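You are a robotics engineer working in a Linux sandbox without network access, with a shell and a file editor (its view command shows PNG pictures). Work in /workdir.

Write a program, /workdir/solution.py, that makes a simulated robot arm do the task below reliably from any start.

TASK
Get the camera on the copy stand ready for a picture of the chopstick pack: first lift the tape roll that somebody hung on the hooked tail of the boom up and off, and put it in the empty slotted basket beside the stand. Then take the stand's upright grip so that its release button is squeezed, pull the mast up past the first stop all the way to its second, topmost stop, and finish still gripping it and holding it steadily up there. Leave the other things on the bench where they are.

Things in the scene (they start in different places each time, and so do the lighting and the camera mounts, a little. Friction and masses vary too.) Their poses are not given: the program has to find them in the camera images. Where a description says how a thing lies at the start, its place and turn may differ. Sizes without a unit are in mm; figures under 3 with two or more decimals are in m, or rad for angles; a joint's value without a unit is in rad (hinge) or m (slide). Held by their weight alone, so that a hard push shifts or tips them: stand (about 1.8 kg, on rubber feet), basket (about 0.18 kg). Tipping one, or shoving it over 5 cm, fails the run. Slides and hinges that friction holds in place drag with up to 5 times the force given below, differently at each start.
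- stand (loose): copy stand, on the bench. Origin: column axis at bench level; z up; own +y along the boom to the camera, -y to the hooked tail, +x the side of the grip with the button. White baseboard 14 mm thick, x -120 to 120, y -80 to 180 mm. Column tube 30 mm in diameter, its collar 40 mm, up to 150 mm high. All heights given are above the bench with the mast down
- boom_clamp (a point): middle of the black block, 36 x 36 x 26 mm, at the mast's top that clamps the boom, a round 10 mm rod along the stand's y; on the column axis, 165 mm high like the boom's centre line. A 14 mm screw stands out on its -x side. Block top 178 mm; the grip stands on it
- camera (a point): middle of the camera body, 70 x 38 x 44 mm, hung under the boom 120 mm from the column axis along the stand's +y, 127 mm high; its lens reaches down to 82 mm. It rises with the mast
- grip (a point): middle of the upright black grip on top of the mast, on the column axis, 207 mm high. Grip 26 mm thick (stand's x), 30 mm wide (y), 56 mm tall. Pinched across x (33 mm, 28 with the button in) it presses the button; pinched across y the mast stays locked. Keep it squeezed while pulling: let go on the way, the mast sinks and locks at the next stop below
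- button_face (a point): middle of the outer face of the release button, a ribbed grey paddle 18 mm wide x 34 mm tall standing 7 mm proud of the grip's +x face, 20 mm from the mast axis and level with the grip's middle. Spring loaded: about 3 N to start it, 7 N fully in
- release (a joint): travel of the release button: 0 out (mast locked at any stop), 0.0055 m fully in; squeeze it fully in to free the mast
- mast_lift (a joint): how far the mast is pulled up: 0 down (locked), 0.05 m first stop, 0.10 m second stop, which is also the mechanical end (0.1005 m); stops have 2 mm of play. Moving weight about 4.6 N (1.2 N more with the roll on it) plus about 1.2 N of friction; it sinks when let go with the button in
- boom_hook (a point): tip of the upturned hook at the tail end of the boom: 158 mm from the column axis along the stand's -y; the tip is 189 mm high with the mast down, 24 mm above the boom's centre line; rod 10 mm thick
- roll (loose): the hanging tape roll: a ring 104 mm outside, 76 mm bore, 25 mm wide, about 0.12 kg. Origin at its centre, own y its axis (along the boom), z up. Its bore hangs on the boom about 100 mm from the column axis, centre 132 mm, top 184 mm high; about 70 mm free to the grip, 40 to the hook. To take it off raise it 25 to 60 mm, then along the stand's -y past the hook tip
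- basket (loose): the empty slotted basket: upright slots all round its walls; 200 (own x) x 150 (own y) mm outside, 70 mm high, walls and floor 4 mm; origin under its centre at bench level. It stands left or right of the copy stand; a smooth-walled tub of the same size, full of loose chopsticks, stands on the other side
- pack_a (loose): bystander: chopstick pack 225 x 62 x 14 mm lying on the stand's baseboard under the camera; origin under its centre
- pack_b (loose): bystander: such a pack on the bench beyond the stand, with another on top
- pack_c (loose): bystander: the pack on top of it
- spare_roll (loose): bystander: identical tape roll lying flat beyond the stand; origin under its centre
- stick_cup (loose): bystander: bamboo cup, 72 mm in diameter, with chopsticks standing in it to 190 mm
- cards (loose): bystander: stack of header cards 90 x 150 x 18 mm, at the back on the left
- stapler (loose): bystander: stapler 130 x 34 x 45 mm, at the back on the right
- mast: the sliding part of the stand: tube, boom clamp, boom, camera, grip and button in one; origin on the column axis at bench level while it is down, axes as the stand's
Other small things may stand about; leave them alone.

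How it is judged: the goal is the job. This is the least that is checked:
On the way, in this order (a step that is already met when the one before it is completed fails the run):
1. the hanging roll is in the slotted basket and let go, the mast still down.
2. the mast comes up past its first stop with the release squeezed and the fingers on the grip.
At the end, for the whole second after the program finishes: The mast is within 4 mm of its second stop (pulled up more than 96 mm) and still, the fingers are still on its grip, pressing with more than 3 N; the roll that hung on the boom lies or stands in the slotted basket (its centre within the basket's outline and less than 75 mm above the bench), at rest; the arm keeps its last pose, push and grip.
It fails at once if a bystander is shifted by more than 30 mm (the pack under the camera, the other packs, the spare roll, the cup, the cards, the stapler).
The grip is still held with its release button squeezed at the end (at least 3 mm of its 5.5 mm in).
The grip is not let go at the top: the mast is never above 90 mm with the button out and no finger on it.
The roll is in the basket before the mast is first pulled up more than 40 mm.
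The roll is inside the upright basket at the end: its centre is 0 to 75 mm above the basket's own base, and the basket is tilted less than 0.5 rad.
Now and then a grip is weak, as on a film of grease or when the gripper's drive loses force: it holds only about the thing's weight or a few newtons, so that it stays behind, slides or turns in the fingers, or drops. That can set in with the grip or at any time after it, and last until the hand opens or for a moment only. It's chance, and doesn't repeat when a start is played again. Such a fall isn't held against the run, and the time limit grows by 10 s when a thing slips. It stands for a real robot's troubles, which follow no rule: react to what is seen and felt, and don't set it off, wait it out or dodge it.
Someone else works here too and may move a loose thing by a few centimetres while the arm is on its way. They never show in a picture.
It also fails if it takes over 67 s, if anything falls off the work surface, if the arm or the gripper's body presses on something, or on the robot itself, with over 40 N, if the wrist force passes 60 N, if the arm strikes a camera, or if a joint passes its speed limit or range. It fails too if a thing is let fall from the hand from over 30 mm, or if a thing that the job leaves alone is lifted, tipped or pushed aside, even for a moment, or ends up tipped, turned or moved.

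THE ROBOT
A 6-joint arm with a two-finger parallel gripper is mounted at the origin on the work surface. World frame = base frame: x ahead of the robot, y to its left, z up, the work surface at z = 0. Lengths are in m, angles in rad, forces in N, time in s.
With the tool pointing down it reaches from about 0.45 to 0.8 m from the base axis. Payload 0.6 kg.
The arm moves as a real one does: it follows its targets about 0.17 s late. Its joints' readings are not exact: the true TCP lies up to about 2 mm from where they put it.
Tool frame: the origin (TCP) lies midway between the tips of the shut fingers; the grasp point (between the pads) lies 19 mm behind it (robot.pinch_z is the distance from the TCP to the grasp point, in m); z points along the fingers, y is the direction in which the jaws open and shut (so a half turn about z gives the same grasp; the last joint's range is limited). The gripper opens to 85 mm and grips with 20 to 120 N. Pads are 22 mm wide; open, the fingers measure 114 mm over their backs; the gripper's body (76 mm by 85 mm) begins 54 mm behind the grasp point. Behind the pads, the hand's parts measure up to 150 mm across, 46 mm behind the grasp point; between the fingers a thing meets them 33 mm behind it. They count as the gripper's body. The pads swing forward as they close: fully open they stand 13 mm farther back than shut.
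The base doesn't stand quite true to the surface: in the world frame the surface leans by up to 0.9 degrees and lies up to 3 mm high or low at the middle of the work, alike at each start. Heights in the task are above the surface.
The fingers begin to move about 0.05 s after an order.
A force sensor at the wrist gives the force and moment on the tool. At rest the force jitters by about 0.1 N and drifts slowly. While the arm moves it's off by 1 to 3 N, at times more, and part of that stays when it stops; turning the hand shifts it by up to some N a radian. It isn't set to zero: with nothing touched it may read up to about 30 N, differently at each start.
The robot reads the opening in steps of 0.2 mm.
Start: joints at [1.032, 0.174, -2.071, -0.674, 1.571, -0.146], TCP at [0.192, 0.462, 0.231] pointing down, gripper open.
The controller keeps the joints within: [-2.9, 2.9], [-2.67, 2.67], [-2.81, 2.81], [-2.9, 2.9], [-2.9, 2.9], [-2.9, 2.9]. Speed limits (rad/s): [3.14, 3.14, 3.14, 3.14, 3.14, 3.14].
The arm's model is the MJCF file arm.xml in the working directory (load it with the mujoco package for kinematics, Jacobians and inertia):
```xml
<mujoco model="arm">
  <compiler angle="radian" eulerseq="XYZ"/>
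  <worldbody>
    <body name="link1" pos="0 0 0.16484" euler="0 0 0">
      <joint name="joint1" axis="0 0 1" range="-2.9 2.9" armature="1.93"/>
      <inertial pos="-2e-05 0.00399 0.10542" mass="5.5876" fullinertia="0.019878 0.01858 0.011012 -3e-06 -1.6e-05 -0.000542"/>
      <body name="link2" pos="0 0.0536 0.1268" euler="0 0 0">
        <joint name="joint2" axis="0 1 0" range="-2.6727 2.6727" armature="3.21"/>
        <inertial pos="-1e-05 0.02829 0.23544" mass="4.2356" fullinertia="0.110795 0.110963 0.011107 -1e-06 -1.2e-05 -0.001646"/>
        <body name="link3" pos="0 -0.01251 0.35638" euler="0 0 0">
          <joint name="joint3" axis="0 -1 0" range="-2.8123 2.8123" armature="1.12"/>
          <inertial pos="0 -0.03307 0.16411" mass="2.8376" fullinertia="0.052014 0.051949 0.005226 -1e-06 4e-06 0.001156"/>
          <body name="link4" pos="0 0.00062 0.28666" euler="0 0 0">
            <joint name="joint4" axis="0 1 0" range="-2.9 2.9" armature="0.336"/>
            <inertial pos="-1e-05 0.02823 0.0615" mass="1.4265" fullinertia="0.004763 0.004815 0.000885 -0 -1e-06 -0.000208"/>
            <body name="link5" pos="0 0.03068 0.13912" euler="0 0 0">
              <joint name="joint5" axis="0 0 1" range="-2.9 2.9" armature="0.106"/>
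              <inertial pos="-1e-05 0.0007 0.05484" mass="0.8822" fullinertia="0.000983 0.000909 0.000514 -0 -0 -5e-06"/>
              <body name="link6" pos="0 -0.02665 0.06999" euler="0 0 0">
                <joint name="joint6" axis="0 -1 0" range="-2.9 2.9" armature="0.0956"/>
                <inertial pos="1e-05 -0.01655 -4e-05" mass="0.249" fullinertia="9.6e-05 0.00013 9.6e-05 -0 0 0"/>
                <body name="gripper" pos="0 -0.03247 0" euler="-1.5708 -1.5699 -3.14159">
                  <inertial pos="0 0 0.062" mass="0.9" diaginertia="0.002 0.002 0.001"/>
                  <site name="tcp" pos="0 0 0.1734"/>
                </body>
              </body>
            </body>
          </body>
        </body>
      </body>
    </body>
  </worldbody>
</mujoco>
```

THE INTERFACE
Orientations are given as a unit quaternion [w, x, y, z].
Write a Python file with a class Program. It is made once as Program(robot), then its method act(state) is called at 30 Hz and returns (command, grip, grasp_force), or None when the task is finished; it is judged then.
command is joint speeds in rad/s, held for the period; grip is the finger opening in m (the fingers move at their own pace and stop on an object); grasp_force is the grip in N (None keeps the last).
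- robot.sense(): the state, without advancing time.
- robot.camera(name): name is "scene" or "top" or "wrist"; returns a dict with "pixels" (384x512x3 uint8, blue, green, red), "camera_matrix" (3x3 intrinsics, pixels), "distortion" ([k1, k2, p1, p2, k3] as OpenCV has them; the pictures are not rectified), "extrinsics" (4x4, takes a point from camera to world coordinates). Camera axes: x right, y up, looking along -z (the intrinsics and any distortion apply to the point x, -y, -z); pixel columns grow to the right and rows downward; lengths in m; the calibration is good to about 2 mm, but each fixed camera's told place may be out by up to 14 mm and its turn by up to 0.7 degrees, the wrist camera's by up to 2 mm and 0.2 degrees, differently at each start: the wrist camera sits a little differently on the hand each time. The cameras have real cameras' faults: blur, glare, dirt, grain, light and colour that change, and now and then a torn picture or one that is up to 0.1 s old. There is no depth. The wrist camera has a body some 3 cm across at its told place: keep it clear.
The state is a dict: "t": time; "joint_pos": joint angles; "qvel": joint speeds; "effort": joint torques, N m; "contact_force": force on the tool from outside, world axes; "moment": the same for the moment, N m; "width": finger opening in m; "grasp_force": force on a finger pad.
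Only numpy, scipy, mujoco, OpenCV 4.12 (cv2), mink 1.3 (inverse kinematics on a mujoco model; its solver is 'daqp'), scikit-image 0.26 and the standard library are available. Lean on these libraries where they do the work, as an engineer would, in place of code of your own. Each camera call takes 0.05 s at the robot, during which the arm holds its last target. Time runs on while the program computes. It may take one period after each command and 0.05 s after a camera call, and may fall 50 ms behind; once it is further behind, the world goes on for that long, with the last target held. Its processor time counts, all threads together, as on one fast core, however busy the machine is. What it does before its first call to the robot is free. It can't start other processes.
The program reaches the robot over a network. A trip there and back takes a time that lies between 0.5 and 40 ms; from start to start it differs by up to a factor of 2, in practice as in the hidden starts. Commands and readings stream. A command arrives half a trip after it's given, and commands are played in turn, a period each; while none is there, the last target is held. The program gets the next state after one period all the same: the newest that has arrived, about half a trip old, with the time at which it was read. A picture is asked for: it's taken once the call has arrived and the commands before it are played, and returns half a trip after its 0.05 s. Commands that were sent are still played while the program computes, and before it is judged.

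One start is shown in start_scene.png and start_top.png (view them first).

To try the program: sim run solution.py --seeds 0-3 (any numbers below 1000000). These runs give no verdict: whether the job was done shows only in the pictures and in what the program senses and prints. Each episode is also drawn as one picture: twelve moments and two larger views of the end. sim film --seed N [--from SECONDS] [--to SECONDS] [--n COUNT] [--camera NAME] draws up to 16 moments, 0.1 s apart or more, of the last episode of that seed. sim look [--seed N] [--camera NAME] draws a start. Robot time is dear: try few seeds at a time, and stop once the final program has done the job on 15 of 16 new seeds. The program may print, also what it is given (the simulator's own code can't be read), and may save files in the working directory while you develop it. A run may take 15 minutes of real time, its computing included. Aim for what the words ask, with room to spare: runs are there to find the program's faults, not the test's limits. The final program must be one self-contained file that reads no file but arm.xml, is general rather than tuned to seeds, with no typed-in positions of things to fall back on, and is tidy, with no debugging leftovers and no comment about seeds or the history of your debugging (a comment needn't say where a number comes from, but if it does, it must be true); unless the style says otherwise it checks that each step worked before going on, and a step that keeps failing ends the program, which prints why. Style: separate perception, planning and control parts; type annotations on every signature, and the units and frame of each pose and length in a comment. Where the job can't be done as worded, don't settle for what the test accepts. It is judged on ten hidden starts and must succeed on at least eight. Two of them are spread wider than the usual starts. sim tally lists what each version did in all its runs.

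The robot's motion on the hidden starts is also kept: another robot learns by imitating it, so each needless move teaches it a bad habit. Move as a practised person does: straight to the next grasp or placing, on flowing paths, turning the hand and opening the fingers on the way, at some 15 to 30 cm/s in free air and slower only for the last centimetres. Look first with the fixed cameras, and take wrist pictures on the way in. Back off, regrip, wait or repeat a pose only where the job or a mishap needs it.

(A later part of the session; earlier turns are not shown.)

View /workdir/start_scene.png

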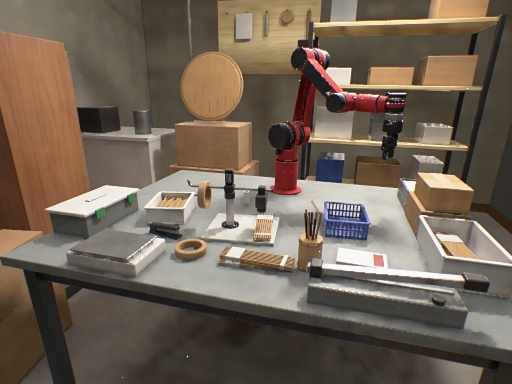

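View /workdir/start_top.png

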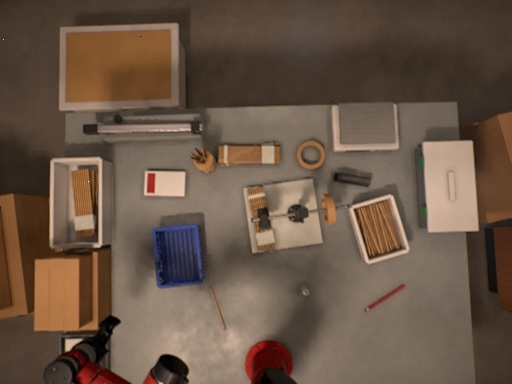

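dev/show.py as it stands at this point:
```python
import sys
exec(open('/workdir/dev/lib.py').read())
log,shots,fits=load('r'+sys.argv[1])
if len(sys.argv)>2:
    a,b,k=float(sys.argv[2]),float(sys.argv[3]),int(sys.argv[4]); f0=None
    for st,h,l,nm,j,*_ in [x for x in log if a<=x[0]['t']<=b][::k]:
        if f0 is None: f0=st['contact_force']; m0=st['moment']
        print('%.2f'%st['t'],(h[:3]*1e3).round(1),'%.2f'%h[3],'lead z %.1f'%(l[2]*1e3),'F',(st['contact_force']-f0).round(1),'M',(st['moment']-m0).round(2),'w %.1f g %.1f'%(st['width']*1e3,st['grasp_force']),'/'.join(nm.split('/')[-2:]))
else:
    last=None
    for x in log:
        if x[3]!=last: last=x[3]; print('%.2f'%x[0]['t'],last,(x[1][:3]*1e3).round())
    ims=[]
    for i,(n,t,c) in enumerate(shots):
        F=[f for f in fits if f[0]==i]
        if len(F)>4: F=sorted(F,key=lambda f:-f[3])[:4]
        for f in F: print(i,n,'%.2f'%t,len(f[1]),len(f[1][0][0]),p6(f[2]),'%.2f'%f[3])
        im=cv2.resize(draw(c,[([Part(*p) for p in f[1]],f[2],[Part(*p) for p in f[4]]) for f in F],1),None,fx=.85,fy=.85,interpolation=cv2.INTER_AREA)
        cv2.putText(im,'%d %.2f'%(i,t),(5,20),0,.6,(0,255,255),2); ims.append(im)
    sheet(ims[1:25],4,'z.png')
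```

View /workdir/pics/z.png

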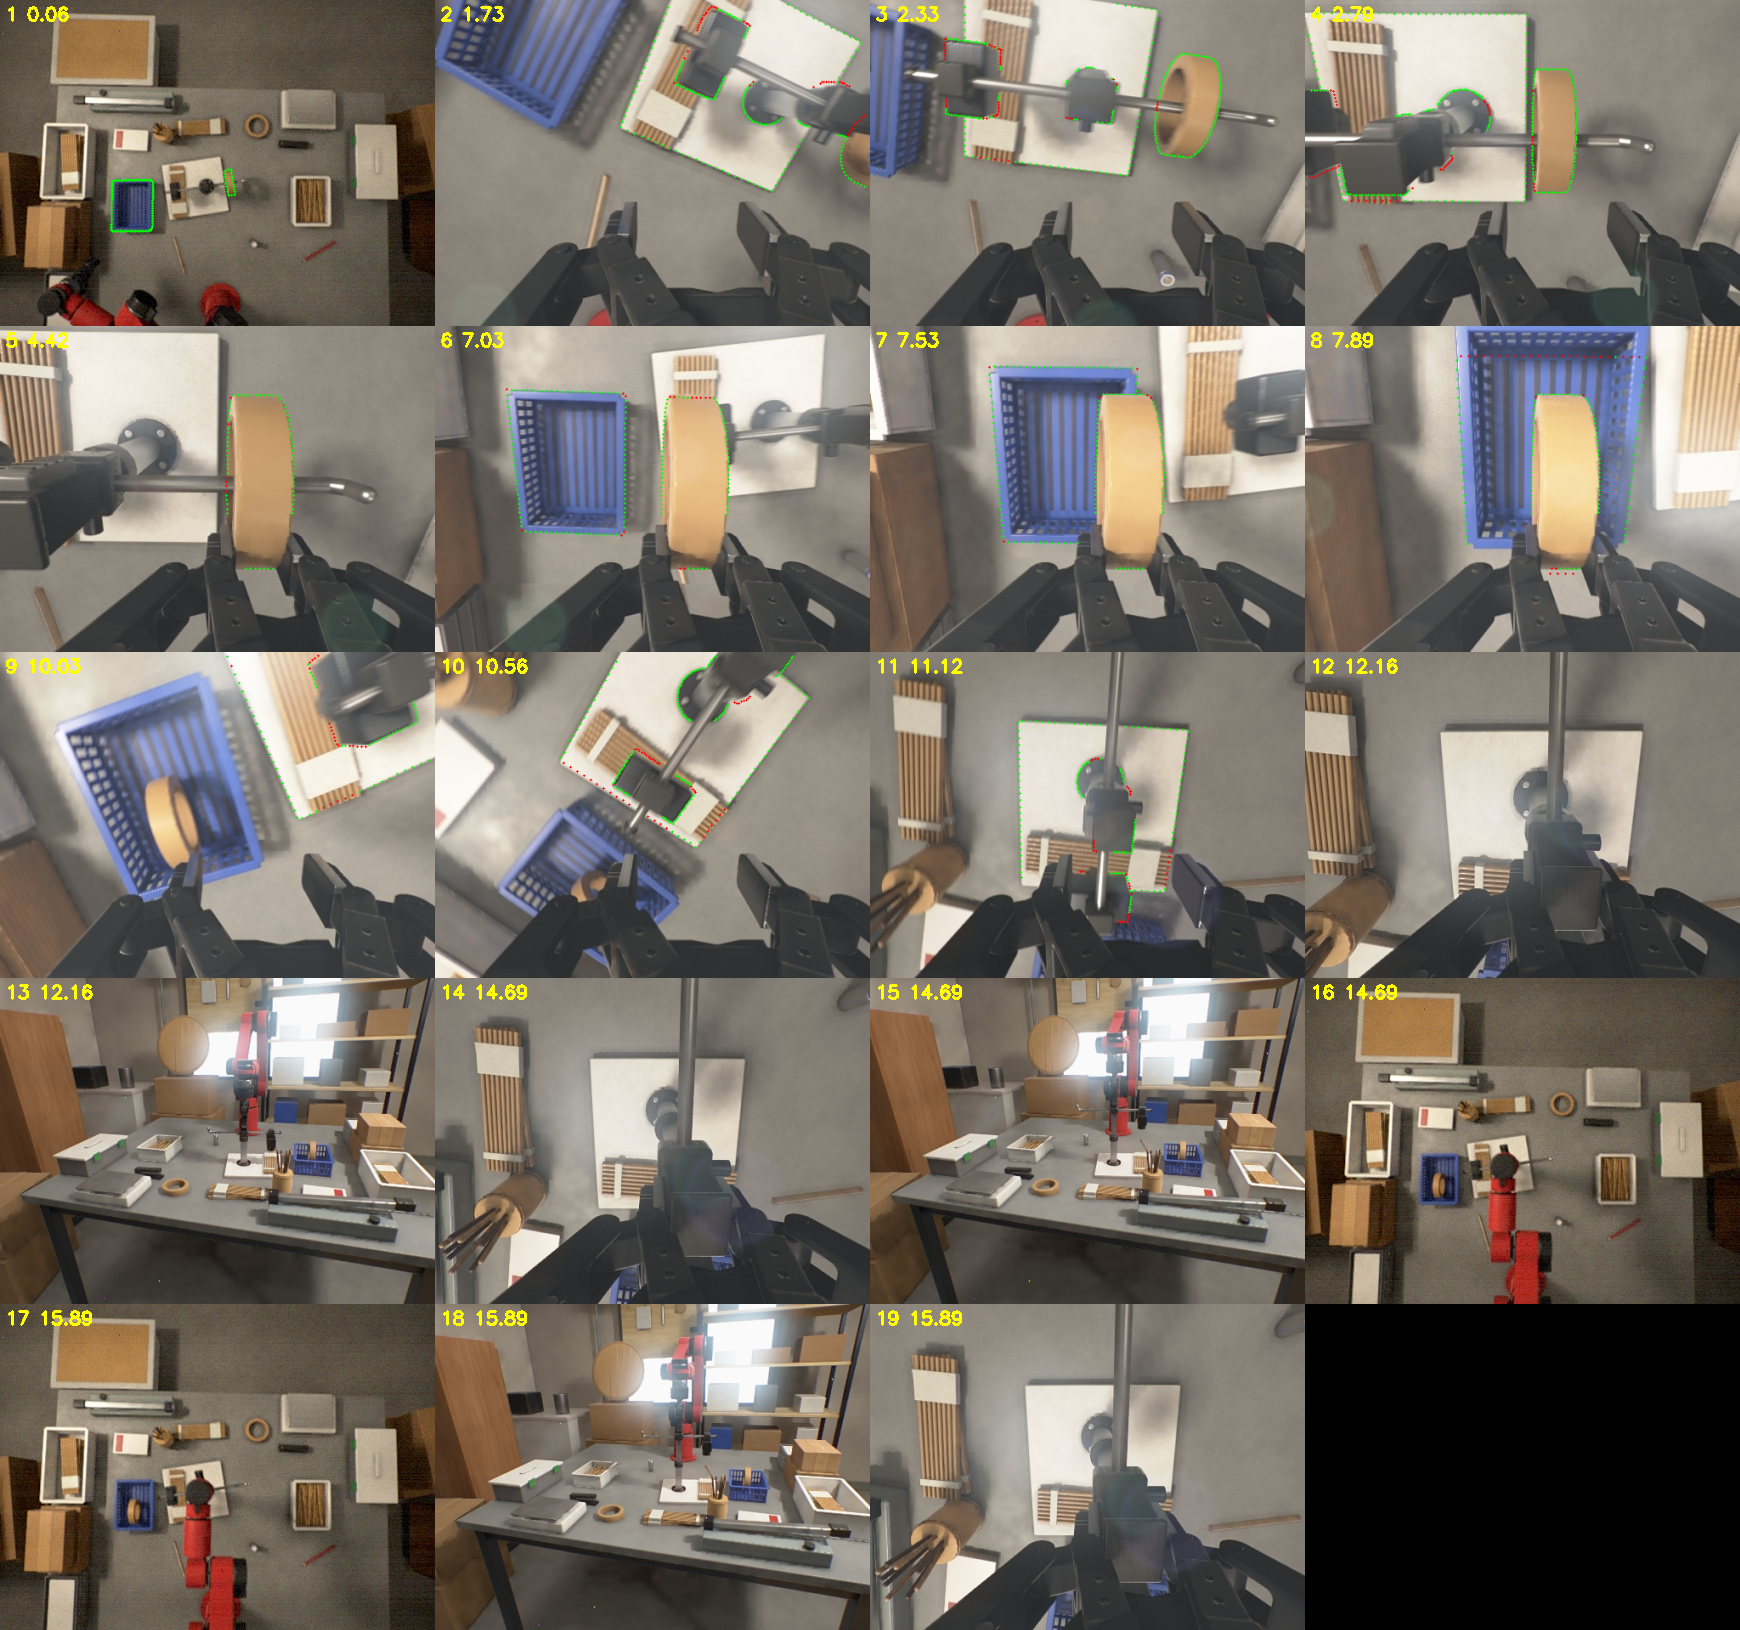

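```bash
cd /workdir; python dev/show.py 2 3.1 5.6 3; echo; python dev/show.py 2 7.6 9.5 2; echo; python dev/show.py 2 11.5 16 2
```

View /workdir/pics/film_21_2.png

```text
3.12 [490.6 -33.7 175.4] 0.17 lead z 146.7 F [0. 0. 0.] M [0. 0. 0.] w 58.0 g 0.0 pick_roll/finish
3.23 [490.5 -33.6 164.7] 0.17 lead z 146.7 F [ 0.2 -0.4 -0.1] M [-0. -0.  0.] w 58.0 g 0.0 pick_roll/finish
3.33 [490.2 -33.1 155.6] 0.17 lead z 146.7 F [ 0.2 -0.3 -0.2] M [ 0. -0. -0.] w 58.0 g 0.0 pick_roll/finish
3.42 [490.5 -32.8 150.3] 0.17 lead z 146.7 F [-0.  -0.1 -0.3] M [-0.  0. -0.] w 58.0 g 0.0 pick_roll/close
3.52 [491.2 -32.5 148.5] 0.17 lead z 146.7 F [ 0.2 -0.2 -0. ] M [ 0.   -0.01 -0.  ] w 54.5 g 0.0 pick_roll/close
3.62 [491.5 -32.2 147.8] 0.17 lead z 146.7 F [ 0.1 -0.3  0.1] M [-0.  0. -0.] w 39.8 g 0.0 pick_roll/close
3.73 [491.5 -32.1 147.5] 0.17 lead z 146.7 F [-0.6 -1.4  1.3] M [-0.08  0.05 -0.09] w 24.7 g 8.0 pick_roll/close
3.83 [491.8 -32.  147.6] 0.17 lead z 150.4 F [-0.8 -0.1  1.8] M [ 0.02  0.1  -0.  ] w 24.0 g 44.1 pick_roll
3.92 [491.8 -32.  147.5] 0.17 lead z 161.4 F [-1.1 -0.2  2.6] M [-0.02  0.13 -0.  ] w 24.0 g 44.1 pick_roll
4.03 [491.8 -32.  147.5] 0.17 lead z 172.3 F [-0.4 -0.5  2.6] M [-0.05  0.01 -0.  ] w 24.0 g 44.1 pick_roll
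4.12 [490.1 -31.6 148. ] 0.17 lead z 182.8 F [-0.2 -0.1 -1.2] M [0.01 0.03 0.  ] w 24.0 g 44.0 pick_roll
4.22 [489.3 -31.4 153.3] 0.17 lead z 188.8 F [-0.2  0.2 -1.9] M [0.   0.05 0.  ] w 24.0 g 44.1 pick_roll
4.33 [490.8 -31.7 163.9] 0.17 lead z 189.6 F [ 0.6 -0.  -1. ] M [ 0.01  0.02 -0.  ] w 24.0 g 44.0 pick_roll
4.42 [491.1 -33.3 173.3] 0.17 lead z 189.5 F [-0.6  0.4 -1.1] M [0.04 0.04 0.  ] w 24.0 g 44.1 pick_roll
4.59 [493.  -41.1 184.6] 0.17 lead z 189.4 F [ 0.1  0.7 -0.6] M [ 0.04  0.04 -0.  ] w 24.0 g 44.0 pick_roll
4.69 [493.8 -48.8 186.8] 0.17 lead z 189.3 F [-0.1  0.3 -0.6] M [ 0.03  0.05 -0.  ] w 24.0 g 44.1 pick_roll
4.79 [496.3 -60.6 189.2] 0.17 lead z 189.3 F [ 0.6  0.8 -0.8] M [ 0.03  0.02 -0.  ] w 24.0 g 44.1 pick_roll
4.89 [498.6 -74.5 189.5] 0.17 lead z 189.2 F [ 0.1 -0.3 -0.9] M [0.01 0.04 0.  ] w 24.0 g 44.1 pick_roll
4.99 [500.8 -88.9 189.3] 0.17 lead z 207.9 F [-0.4 -0.2 -2. ] M [-0.01  0.03 -0.  ] w 24.0 g 44.1 place_roll/approach
5.09 [ 503.2 -103.5  189.3] 0.17 lead z 235.9 F [ 0.3 -0.5 -1.9] M [-0.02  0.02 -0.  ] w 24.0 g 44.1 place_roll/approach
5.19 [ 504.7 -116.1  190.6] 0.17 lead z 263.9 F [ 0.2 -0.6 -2.4] M [-0.06  0.03 -0.  ] w 24.0 g 44.1 place_roll/approach
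5.29 [ 505.1 -124.1  198. ] 0.17 lead z 290.4 F [-0.3 -0.2 -3.2] M [-0.06  0.04 -0.01] w 24.0 g 44.1 place_roll/approach
5.39 [ 506.2 -127.9  216.3] 0.17 lead z 307.8 F [-0.3  0.5 -2.4] M [-0.03  0.03 -0.01] w 24.0 g 44.1 place_roll/approach
5.49 [ 507.3 -128.8  241.4] 0.17 lead z 315.8 F [-0.2 -0.  -1.3] M [-0.03  0.   -0.  ] w 24.0 g 44.1 place_roll/approach
5.59 [ 506.8 -125.2  267.1] 0.17 lead z 323.0 F [-0.4 -0.2 -0.4] M [-0.09  0.02 -0.  ] w 24.0 g 44.1 place_roll/approach

7.62 [401.2 343.8 222.5] 0.03 lead z 148.7 F [0. 0. 0.] M [0. 0. 0.] w 24.0 g 44.1 place_roll/approach
7.69 [397.8 350.9 212.3] 0.03 lead z 138.7 F [-0.9 -2.  -0.7] M [-0.2   0.07 -0.  ] w 24.0 g 44.1 place_roll/approach
7.76 [397.5 359.3 204.2] 0.03 lead z 128.7 F [-0.8 -0.9  1.6] M [-0.11 -0.03 -0.01] w 24.0 g 44.1 place_roll/approach
7.83 [396.2 366.3 191.7] 0.03 lead z 118.7 F [-0.6 -1.4  1.9] M [-0.09 -0.03 -0.  ] w 24.0 g 44.1 place_roll/approach
7.89 [394.3 370.7 176.2] 0.02 lead z 108.7 F [-0.8 -1.6  0.4] M [-0.1  0.   0. ] w 24.0 g 44.1 place_roll
8.03 [391.5 374.6 149.8] 0.02 lead z 98.7 F [-0.6 -1.4 -1. ] M [-0.16  0.03 -0.01] w 24.0 g 44.1 place_roll
8.09 [391.8 376.2 142.7] 0.02 lead z 88.6 F [-0.4 -0.9  1.4] M [-0.12 -0.   -0.  ] w 24.0 g 44.1 place_roll
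8.16 [392.6 377.2 135.5] 0.02 lead z 78.6 F [ 0.4 -1.2  1.5] M [-0.12 -0.06 -0.01] w 24.0 g 44.1 place_roll
8.22 [391.5 376.7 126. ] 0.02 lead z 76.8 F [-0.1 -1.3  0.7] M [-0.12 -0.03  0.01] w 24.0 g 44.1 place_roll
8.29 [389.4 375.3 116.1] 0.02 lead z 75.4 F [-0.3 -0.9  0.3] M [-0.14 -0.03  0.  ] w 24.0 g 44.1 place_roll
8.36 [386.7 373.3 106.3] 0.02 lead z 74.1 F [-0.4 -1.2  0.4] M [-0.14 -0.01 -0.01] w 24.0 g 44.1 place_roll
8.43 [383.8 371.2  96.8] 0.02 lead z 72.8 F [ 0.2 -1.9  0. ] M [-0.15  0.   -0.  ] w 24.0 g 44.1 place_roll
8.49 [381.4 369.4  88.7] 0.02 lead z 71.4 F [ 0.1 -2.1 -0.5] M [-0.16  0.01 -0.01] w 24.0 g 44.1 place_roll
8.56 [380.  368.4  82.9] 0.02 lead z 70.1 F [-0.2 -1.5 -0.5] M [-0.16  0.    0.  ] w 24.0 g 44.1 place_roll
8.62 [379.4 368.   79.2] 0.02 lead z 68.8 F [-0.1 -1.6 -0.1] M [-0.15 -0.01 -0.  ] w 24.0 g 44.1 place_roll
8.69 [379.  367.9  76.9] 0.02 lead z 67.4 F [-0.1 -1.4  0.2] M [-0.14 -0.01 -0.  ] w 24.0 g 44.1 place_roll
8.76 [378.6 367.8  75.1] 0.02 lead z 66.1 F [ 0.1 -1.3  0.1] M [-0.14 -0.    0.  ] w 24.0 g 44.1 place_roll
8.82 [378.2 367.8  73.5] 0.02 lead z 65.0 F [-0.  -1.5  0.4] M [-0.15 -0.01 -0.01] w 24.0 g 44.1 place_roll
8.89 [378.3 368.   72.6] 0.02 lead z 65.0 F [-1.3 -2.2  4. ] M [-0.36  0.21 -0.01] w 24.0 g 44.5 place_roll
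8.96 [379.1 368.7  72.4] 0.02 lead z 72.5 F [-2.6 -2.8  9.8] M [-0.52  0.44 -0.05] w 24.0 g 45.2 place_roll
9.03 [379.1 368.7  71.5] 0.02 lead z 72.5 F [ 0.2 -0.7  1.8] M [-0.08 -0.09 -0.  ] w 27.7 g 0.0 place_roll
9.09 [377.8 367.6  70.1] 0.02 lead z 72.5 F [-0.8 -1.8  0.5] M [-0.19 -0.    0.  ] w 37.4 g 0.0 place_roll
9.16 [378.6 368.3  71.4] 0.02 lead z 91.1 F [ 0.1 -1.6  1.8] M [-0.13 -0.06 -0.01] w 47.2 g 0.0 grasp_mast/approach
9.22 [378.4 368.1  71.5] 0.02 lead z 109.8 F [-0.  -1.5  1. ] M [-0.14 -0.04 -0.01] w 56.9 g 0.0 grasp_mast/approach
9.29 [378.2 368.   72. ] 0.02 lead z 128.3 F [ 0.  -1.4  1.1] M [-0.13 -0.05 -0.  ] w 58.0 g 0.0 grasp_mast/approach
9.36 [378.  367.7  73.6] 0.02 lead z 145.9 F [ 0.1 -1.2  1. ] M [-0.15 -0.05 -0.01] w 58.0 g 0.0 grasp_mast/approach
9.43 [377.5 367.4  78.4] 0.02 lead z 161.0 F [-0.1 -1.1  0.4] M [-0.14 -0.04 -0.01] w 58.0 g 0.0 grasp_mast/approach
9.49 [377.6 367.4  87.8] 0.02 lead z 173.0 F [ 0.  -1.4  0.1] M [-0.13 -0.04 -0.  ] w 58.0 g 0.0 grasp_mast/approach

11.53 [503.   69.5 216.7] -1.41 lead z 192.0 F [0. 0. 0.] M [0. 0. 0.] w 58.0 g 0.0 grasp_mast/finish
11.59 [503.4  69.9 209.7] -1.41 lead z 192.0 F [0.4 0.4 0.2] M [ 0.01 -0.01  0.  ] w 58.0 g 0.0 grasp_mast/finish
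11.66 [503.5  70.3 203.4] -1.41 lead z 192.0 F [0.1 0.3 0.1] M [ 0.01 -0.01 -0.  ] w 58.0 g 0.0 grasp_mast/finish
11.72 [503.6  70.6 198.7] -1.41 lead z 192.0 F [-0.   0.5  0.4] M [ 0.01  0.   -0.  ] w 58.0 g 0.0 grasp_mast/finish
11.79 [504.   70.8 195.9] -1.41 lead z 192.0 F [0.  0.2 0.6] M [ 0.01  0.01 -0.01] w 58.0 g 0.0 grasp_mast/close
11.86 [504.4  71.  194.5] -1.41 lead z 192.0 F [0.1 0.1 0.5] M [ 0.01 -0.   -0.  ] w 58.0 g 0.0 grasp_mast/close
11.93 [504.7  71.1 193.8] -1.41 lead z 192.0 F [0.1 0.1 0.7] M [ 0.01 -0.01 -0.01] w 49.7 g 0.0 grasp_mast/close
11.99 [504.8  71.2 193.3] -1.41 lead z 192.0 F [-0.   0.1  0.7] M [ 0.01  0.   -0.01] w 39.8 g 0.0 grasp_mast/close
12.06 [506.1  71.4 194.1] -1.41 lead z 192.0 F [5.  1.1 2.3] M [ 0.14 -0.81  0.02] w 29.8 g 3.7 grasp_mast/close
12.12 [505.8  71.2 194.4] -1.41 lead z 192.0 F [-11.2  -1.3  14.1] M [-0.21  2.35  0.2 ] w 26.4 g 50.9 grasp_mast/close
12.32 [505.8  71.2 194.5] -1.41 lead z 199.3 F [-7.2 -1.  11.6] M [-0.13  1.4   0.2 ] w 26.4 g 49.5 pull_mast
12.39 [505.8  71.2 194.5] -1.41 lead z 206.7 F [-7.2 -1.  11.7] M [-0.13  1.41  0.2 ] w 26.4 g 49.5 pull_mast
12.46 [505.8  71.2 194.5] -1.41 lead z 214.0 F [-6.9 -1.1 11.5] M [-0.14  1.39  0.19] w 26.4 g 49.5 pull_mast
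12.53 [505.7  71.2 194.5] -1.41 lead z 221.3 F [ 0.3 -0.9  4.3] M [-0.09 -0.16  0.21] w 26.4 g 48.1 pull_mast
12.59 [504.7  71.2 194.5] -1.41 lead z 228.7 F [ 5.7 -0.2 -6.5] M [ 0.06 -1.75  0.11] w 26.4 g 48.3 pull_mast
12.66 [502.6  71.3 195.8] -1.41 lead z 236.0 F [ 3.  -0.1 -8.3] M [ 0.02 -1.84 -0.07] w 26.4 g 51.5 pull_mast
12.72 [502.6  71.3 201.1] -1.41 lead z 243.3 F [ 0.7 -0.5 -6.8] M [-0.01 -1.25 -0.07] w 26.4 g 51.9 pull_mast
12.79 [502.6  71.2 207.5] -1.41 lead z 250.7 F [ 0.1  0.1 -7.2] M [-0.03 -1.22 -0.06] w 26.4 g 51.8 pull_mast
12.86 [502.5  71.2 214.3] -1.41 lead z 258.0 F [-0.3  0.2 -7. ] M [-0.09 -1.15 -0.06] w 26.4 g 51.7 pull_mast
12.93 [502.6  71.1 221.3] -1.41 lead z 265.3 F [-0.5 -0.6 -7.3] M [-0.11 -1.15 -0.06] w 26.4 g 51.7 pull_mast
12.99 [502.5  71.1 228.5] -1.41 lead z 272.7 F [-0.1 -1.  -7.1] M [-0.14 -1.15 -0.06] w 26.4 g 51.7 pull_mast
13.06 [502.5  71.1 235.7] -1.41 lead z 280.0 F [ 0.1 -1.1 -7.1] M [-0.16 -1.17 -0.05] w 26.4 g 51.7 pull_mast
13.12 [502.5  71.  243. ] -1.41 lead z 287.3 F [ 0.1 -1.  -6.9] M [-0.19 -1.17 -0.05] w 26.4 g 51.7 pull_mast
13.19 [502.4  71.  250.2] -1.41 lead z 288.6 F [ 0.4 -1.8 -7.5] M [-0.21 -1.2  -0.05] w 26.4 g 51.7 pull_mast
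13.26 [502.4  70.9 257.5] -1.41 lead z 289.3 F [ 0.2 -0.5 -7. ] M [-0.24 -1.2  -0.04] w 26.4 g 51.6 pull_mast
13.32 [502.4  70.9 264.8] -1.41 lead z 289.9 F [ 0.2 -1.1 -7.3] M [-0.23 -1.16 -0.05] w 26.4 g 51.6 pull_mast
13.39 [502.4  70.8 271.5] -1.41 lead z 290.6 F [-0.1 -1.3 -7.1] M [-0.22 -1.07 -0.05] w 26.4 g 51.5 pull_mast
13.46 [502.4  70.8 277.3] -1.41 lead z 291.3 F [-0.6 -1.6 -6.2] M [-0.23 -0.97 -0.06] w 26.4 g 51.2 pull_mast
13.53 [502.6  70.8 281.7] -1.41 lead z 291.9 F [-0.9 -1.  -6.3] M [-0.2  -0.79 -0.07] w 26.4 g 50.6 pull_mast
13.59 [502.9  70.8 284.9] -1.41 lead z 292.6 F [-1.8 -1.2 -6.5] M [-0.17 -0.61 -0.08] w 26.4 g 50.0 pull_mast
13.66 [503.   70.8 286.7] -1.41 lead z 293.3 F [-1.4 -0.6 -6.3] M [-0.14 -0.54 -0.09] w 26.4 g 49.8 pull_mast
13.72 [503.1  70.8 288.1] -1.41 lead z 293.9 F [-1.9 -0.6 -6.7] M [-0.12 -0.47 -0.1 ] w 26.4 g 49.6 pull_mast
13.79 [503.2  70.8 289.2] -1.41 lead z 294.6 F [-2.  -0.6 -6.5] M [-0.1  -0.34 -0.1 ] w 26.4 g 49.2 pull_mast
13.86 [503.4  70.9 290.2] -1.41 lead z 295.0 F [-2.2 -0.4 -6.7] M [-0.08 -0.25 -0.1 ] w 26.4 g 48.9 pull_mast
13.93 [503.4  70.8 291. ] -1.41 lead z 295.0 F [-2.4  0.1 -6.4] M [-0.06 -0.14 -0.12] w 26.4 g 48.7 pull_mast
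13.99 [503.5  70.8 291.9] -1.41 lead z 295.0 F [-2.8  0.2 -6.5] M [-0.04 -0.03 -0.11] w 26.4 g 48.4 pull_mast
14.06 [503.6  70.8 292.7] -1.41 lead z 295.0 F [-3.   0.2 -6.4] M [-0.03  0.06 -0.11] w 26.4 g 48.2 pull_mast
14.12 [503.7  70.9 293.4] -1.41 lead z 295.0 F [-3.1  0.4 -6.5] M [-0.01  0.15 -0.12] w 26.4 g 47.9 pull_mast/wait
14.19 [503.8  70.9 294. ] -1.41 lead z 295.0 F [-3.3  0.5 -6.2] M [ 0.01  0.23 -0.12] w 26.4 g 47.7 pull_mast/wait
14.26 [503.8  70.9 294.3] -1.41 lead z 295.0 F [-3.4  0.7 -6.3] M [ 0.03  0.3  -0.12] w 26.4 g 47.6 pull_mast/wait
14.32 [503.9  70.8 294.5] -1.41 lead z 295.0 F [-3.5  0.9 -6.5] M [ 0.03  0.34 -0.13] w 26.4 g 47.5 pull_mast/wait
14.39 [503.9  70.9 294.6] -1.41 lead z 295.0 F [-3.6  0.8 -6.3] M [ 0.05  0.39 -0.12] w 26.4 g 47.4 pull_mast/wait
14.46 [503.9  70.9 294.7] -1.41 lead z 295.0 F [-3.7  1.1 -6.3] M [ 0.08  0.43 -0.13] w 26.4 g 47.3 pull_mast/wait
14.53 [504.   70.8 294.8] -1.41 lead z 295.0 F [-3.9  1.1 -6.4] M [ 0.08  0.46 -0.13] w 26.4 g 47.2 pull_mast/wait
14.59 [504.   70.9 294.9] -1.41 lead z 295.0 F [-3.9  1.2 -6.4] M [ 0.09  0.48 -0.12] w 26.4 g 47.1 pull_mast/wait
14.66 [504.   70.9 294.9] -1.41 lead z 295.0 F [-3.8  1.3 -6.3] M [ 0.1   0.51 -0.12] w 26.4 g 47.1 pull_mast/wait
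14.93 [504.2  70.6 295.1] -1.41 lead z 294.3 F [-3.9  0.7 -6.4] M [ 0.06  0.46 -0.03] w 26.4 g 47.3 pull_mast/wait
14.99 [504.1  70.6 295.1] -1.41 lead z 293.7 F [-3.9  0.7 -6.3] M [ 0.06  0.46 -0.03] w 26.4 g 47.4 pull_mast/wait
15.06 [504.2  70.6 295.1] -1.41 lead z 293.0 F [-3.9  0.8 -6.3] M [ 0.09  0.45 -0.04] w 26.4 g 47.4 pull_mast/wait
15.12 [504.2  70.6 295.1] -1.41 lead z 292.3 F [-3.9  0.9 -6.3] M [ 0.09  0.45 -0.03] w 26.4 g 47.4 pull_mast/wait
15.19 [504.2  70.6 295.1] -1.41 lead z 291.7 F [-4.1  0.9 -6.5] M [ 0.1   0.54 -0.04] w 26.4 g 47.1 pull_mast/wait
15.26 [504.4  70.6 295.2] -1.41 lead z 291.5 F [-4.5  1.1 -6.3] M [ 0.11  0.75 -0.04] w 26.4 g 46.6 pull_mast/wait
15.32 [504.5  70.4 295.1] -1.41 lead z 291.5 F [-4.3  0.3 -6. ] M [0.03 0.67 0.06] w 26.4 g 47.0 pull_mast/wait
15.39 [504.7  70.4 295.1] -1.41 lead z 291.5 F [-5.9 -0.3 -2.9] M [-0.05  1.15  0.08] w 26.4 g 47.0 pull_mast/wait
15.46 [505.   70.3 295.1] -1.41 lead z 291.5 F [-6.4 -0.5 -1.7] M [-0.07  1.31  0.13] w 26.4 g 47.1 pull_mast/wait
15.53 [505.1  70.2 294.7] -1.41 lead z 291.5 F [-6.2 -0.8 -1.7] M [-0.09  1.21  0.15] w 26.4 g 47.4 pull_mast/wait
15.59 [505.1  70.2 294.4] -1.41 lead z 291.5 F [-6.2 -0.7 -1.7] M [-0.09  1.19  0.16] w 26.4 g 47.4 pull_mast/wait
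15.66 [505.1  70.2 294.1] -1.41 lead z 291.5 F [-6.2 -0.7 -1.8] M [-0.08  1.19  0.16] w 26.4 g 47.4 pull_mast/wait
15.72 [505.1  70.2 294. ] -1.41 lead z 291.5 F [-6.2 -0.7 -1.8] M [-0.08  1.2   0.15] w 26.4 g 47.3 pull_mast/wait
15.79 [505.1  70.2 294. ] -1.41 lead z 291.5 F [-6.2 -0.7 -1.8] M [-0.08  1.2   0.16] w 26.4 g 47.3 pull_mast/wait
15.86 [505.1  70.2 293.9] -1.41 lead z 291.5 F [-6.3 -0.6 -1.8] M [-0.09  1.21  0.15] w 26.4 g 47.3 pull_mast/wait
```

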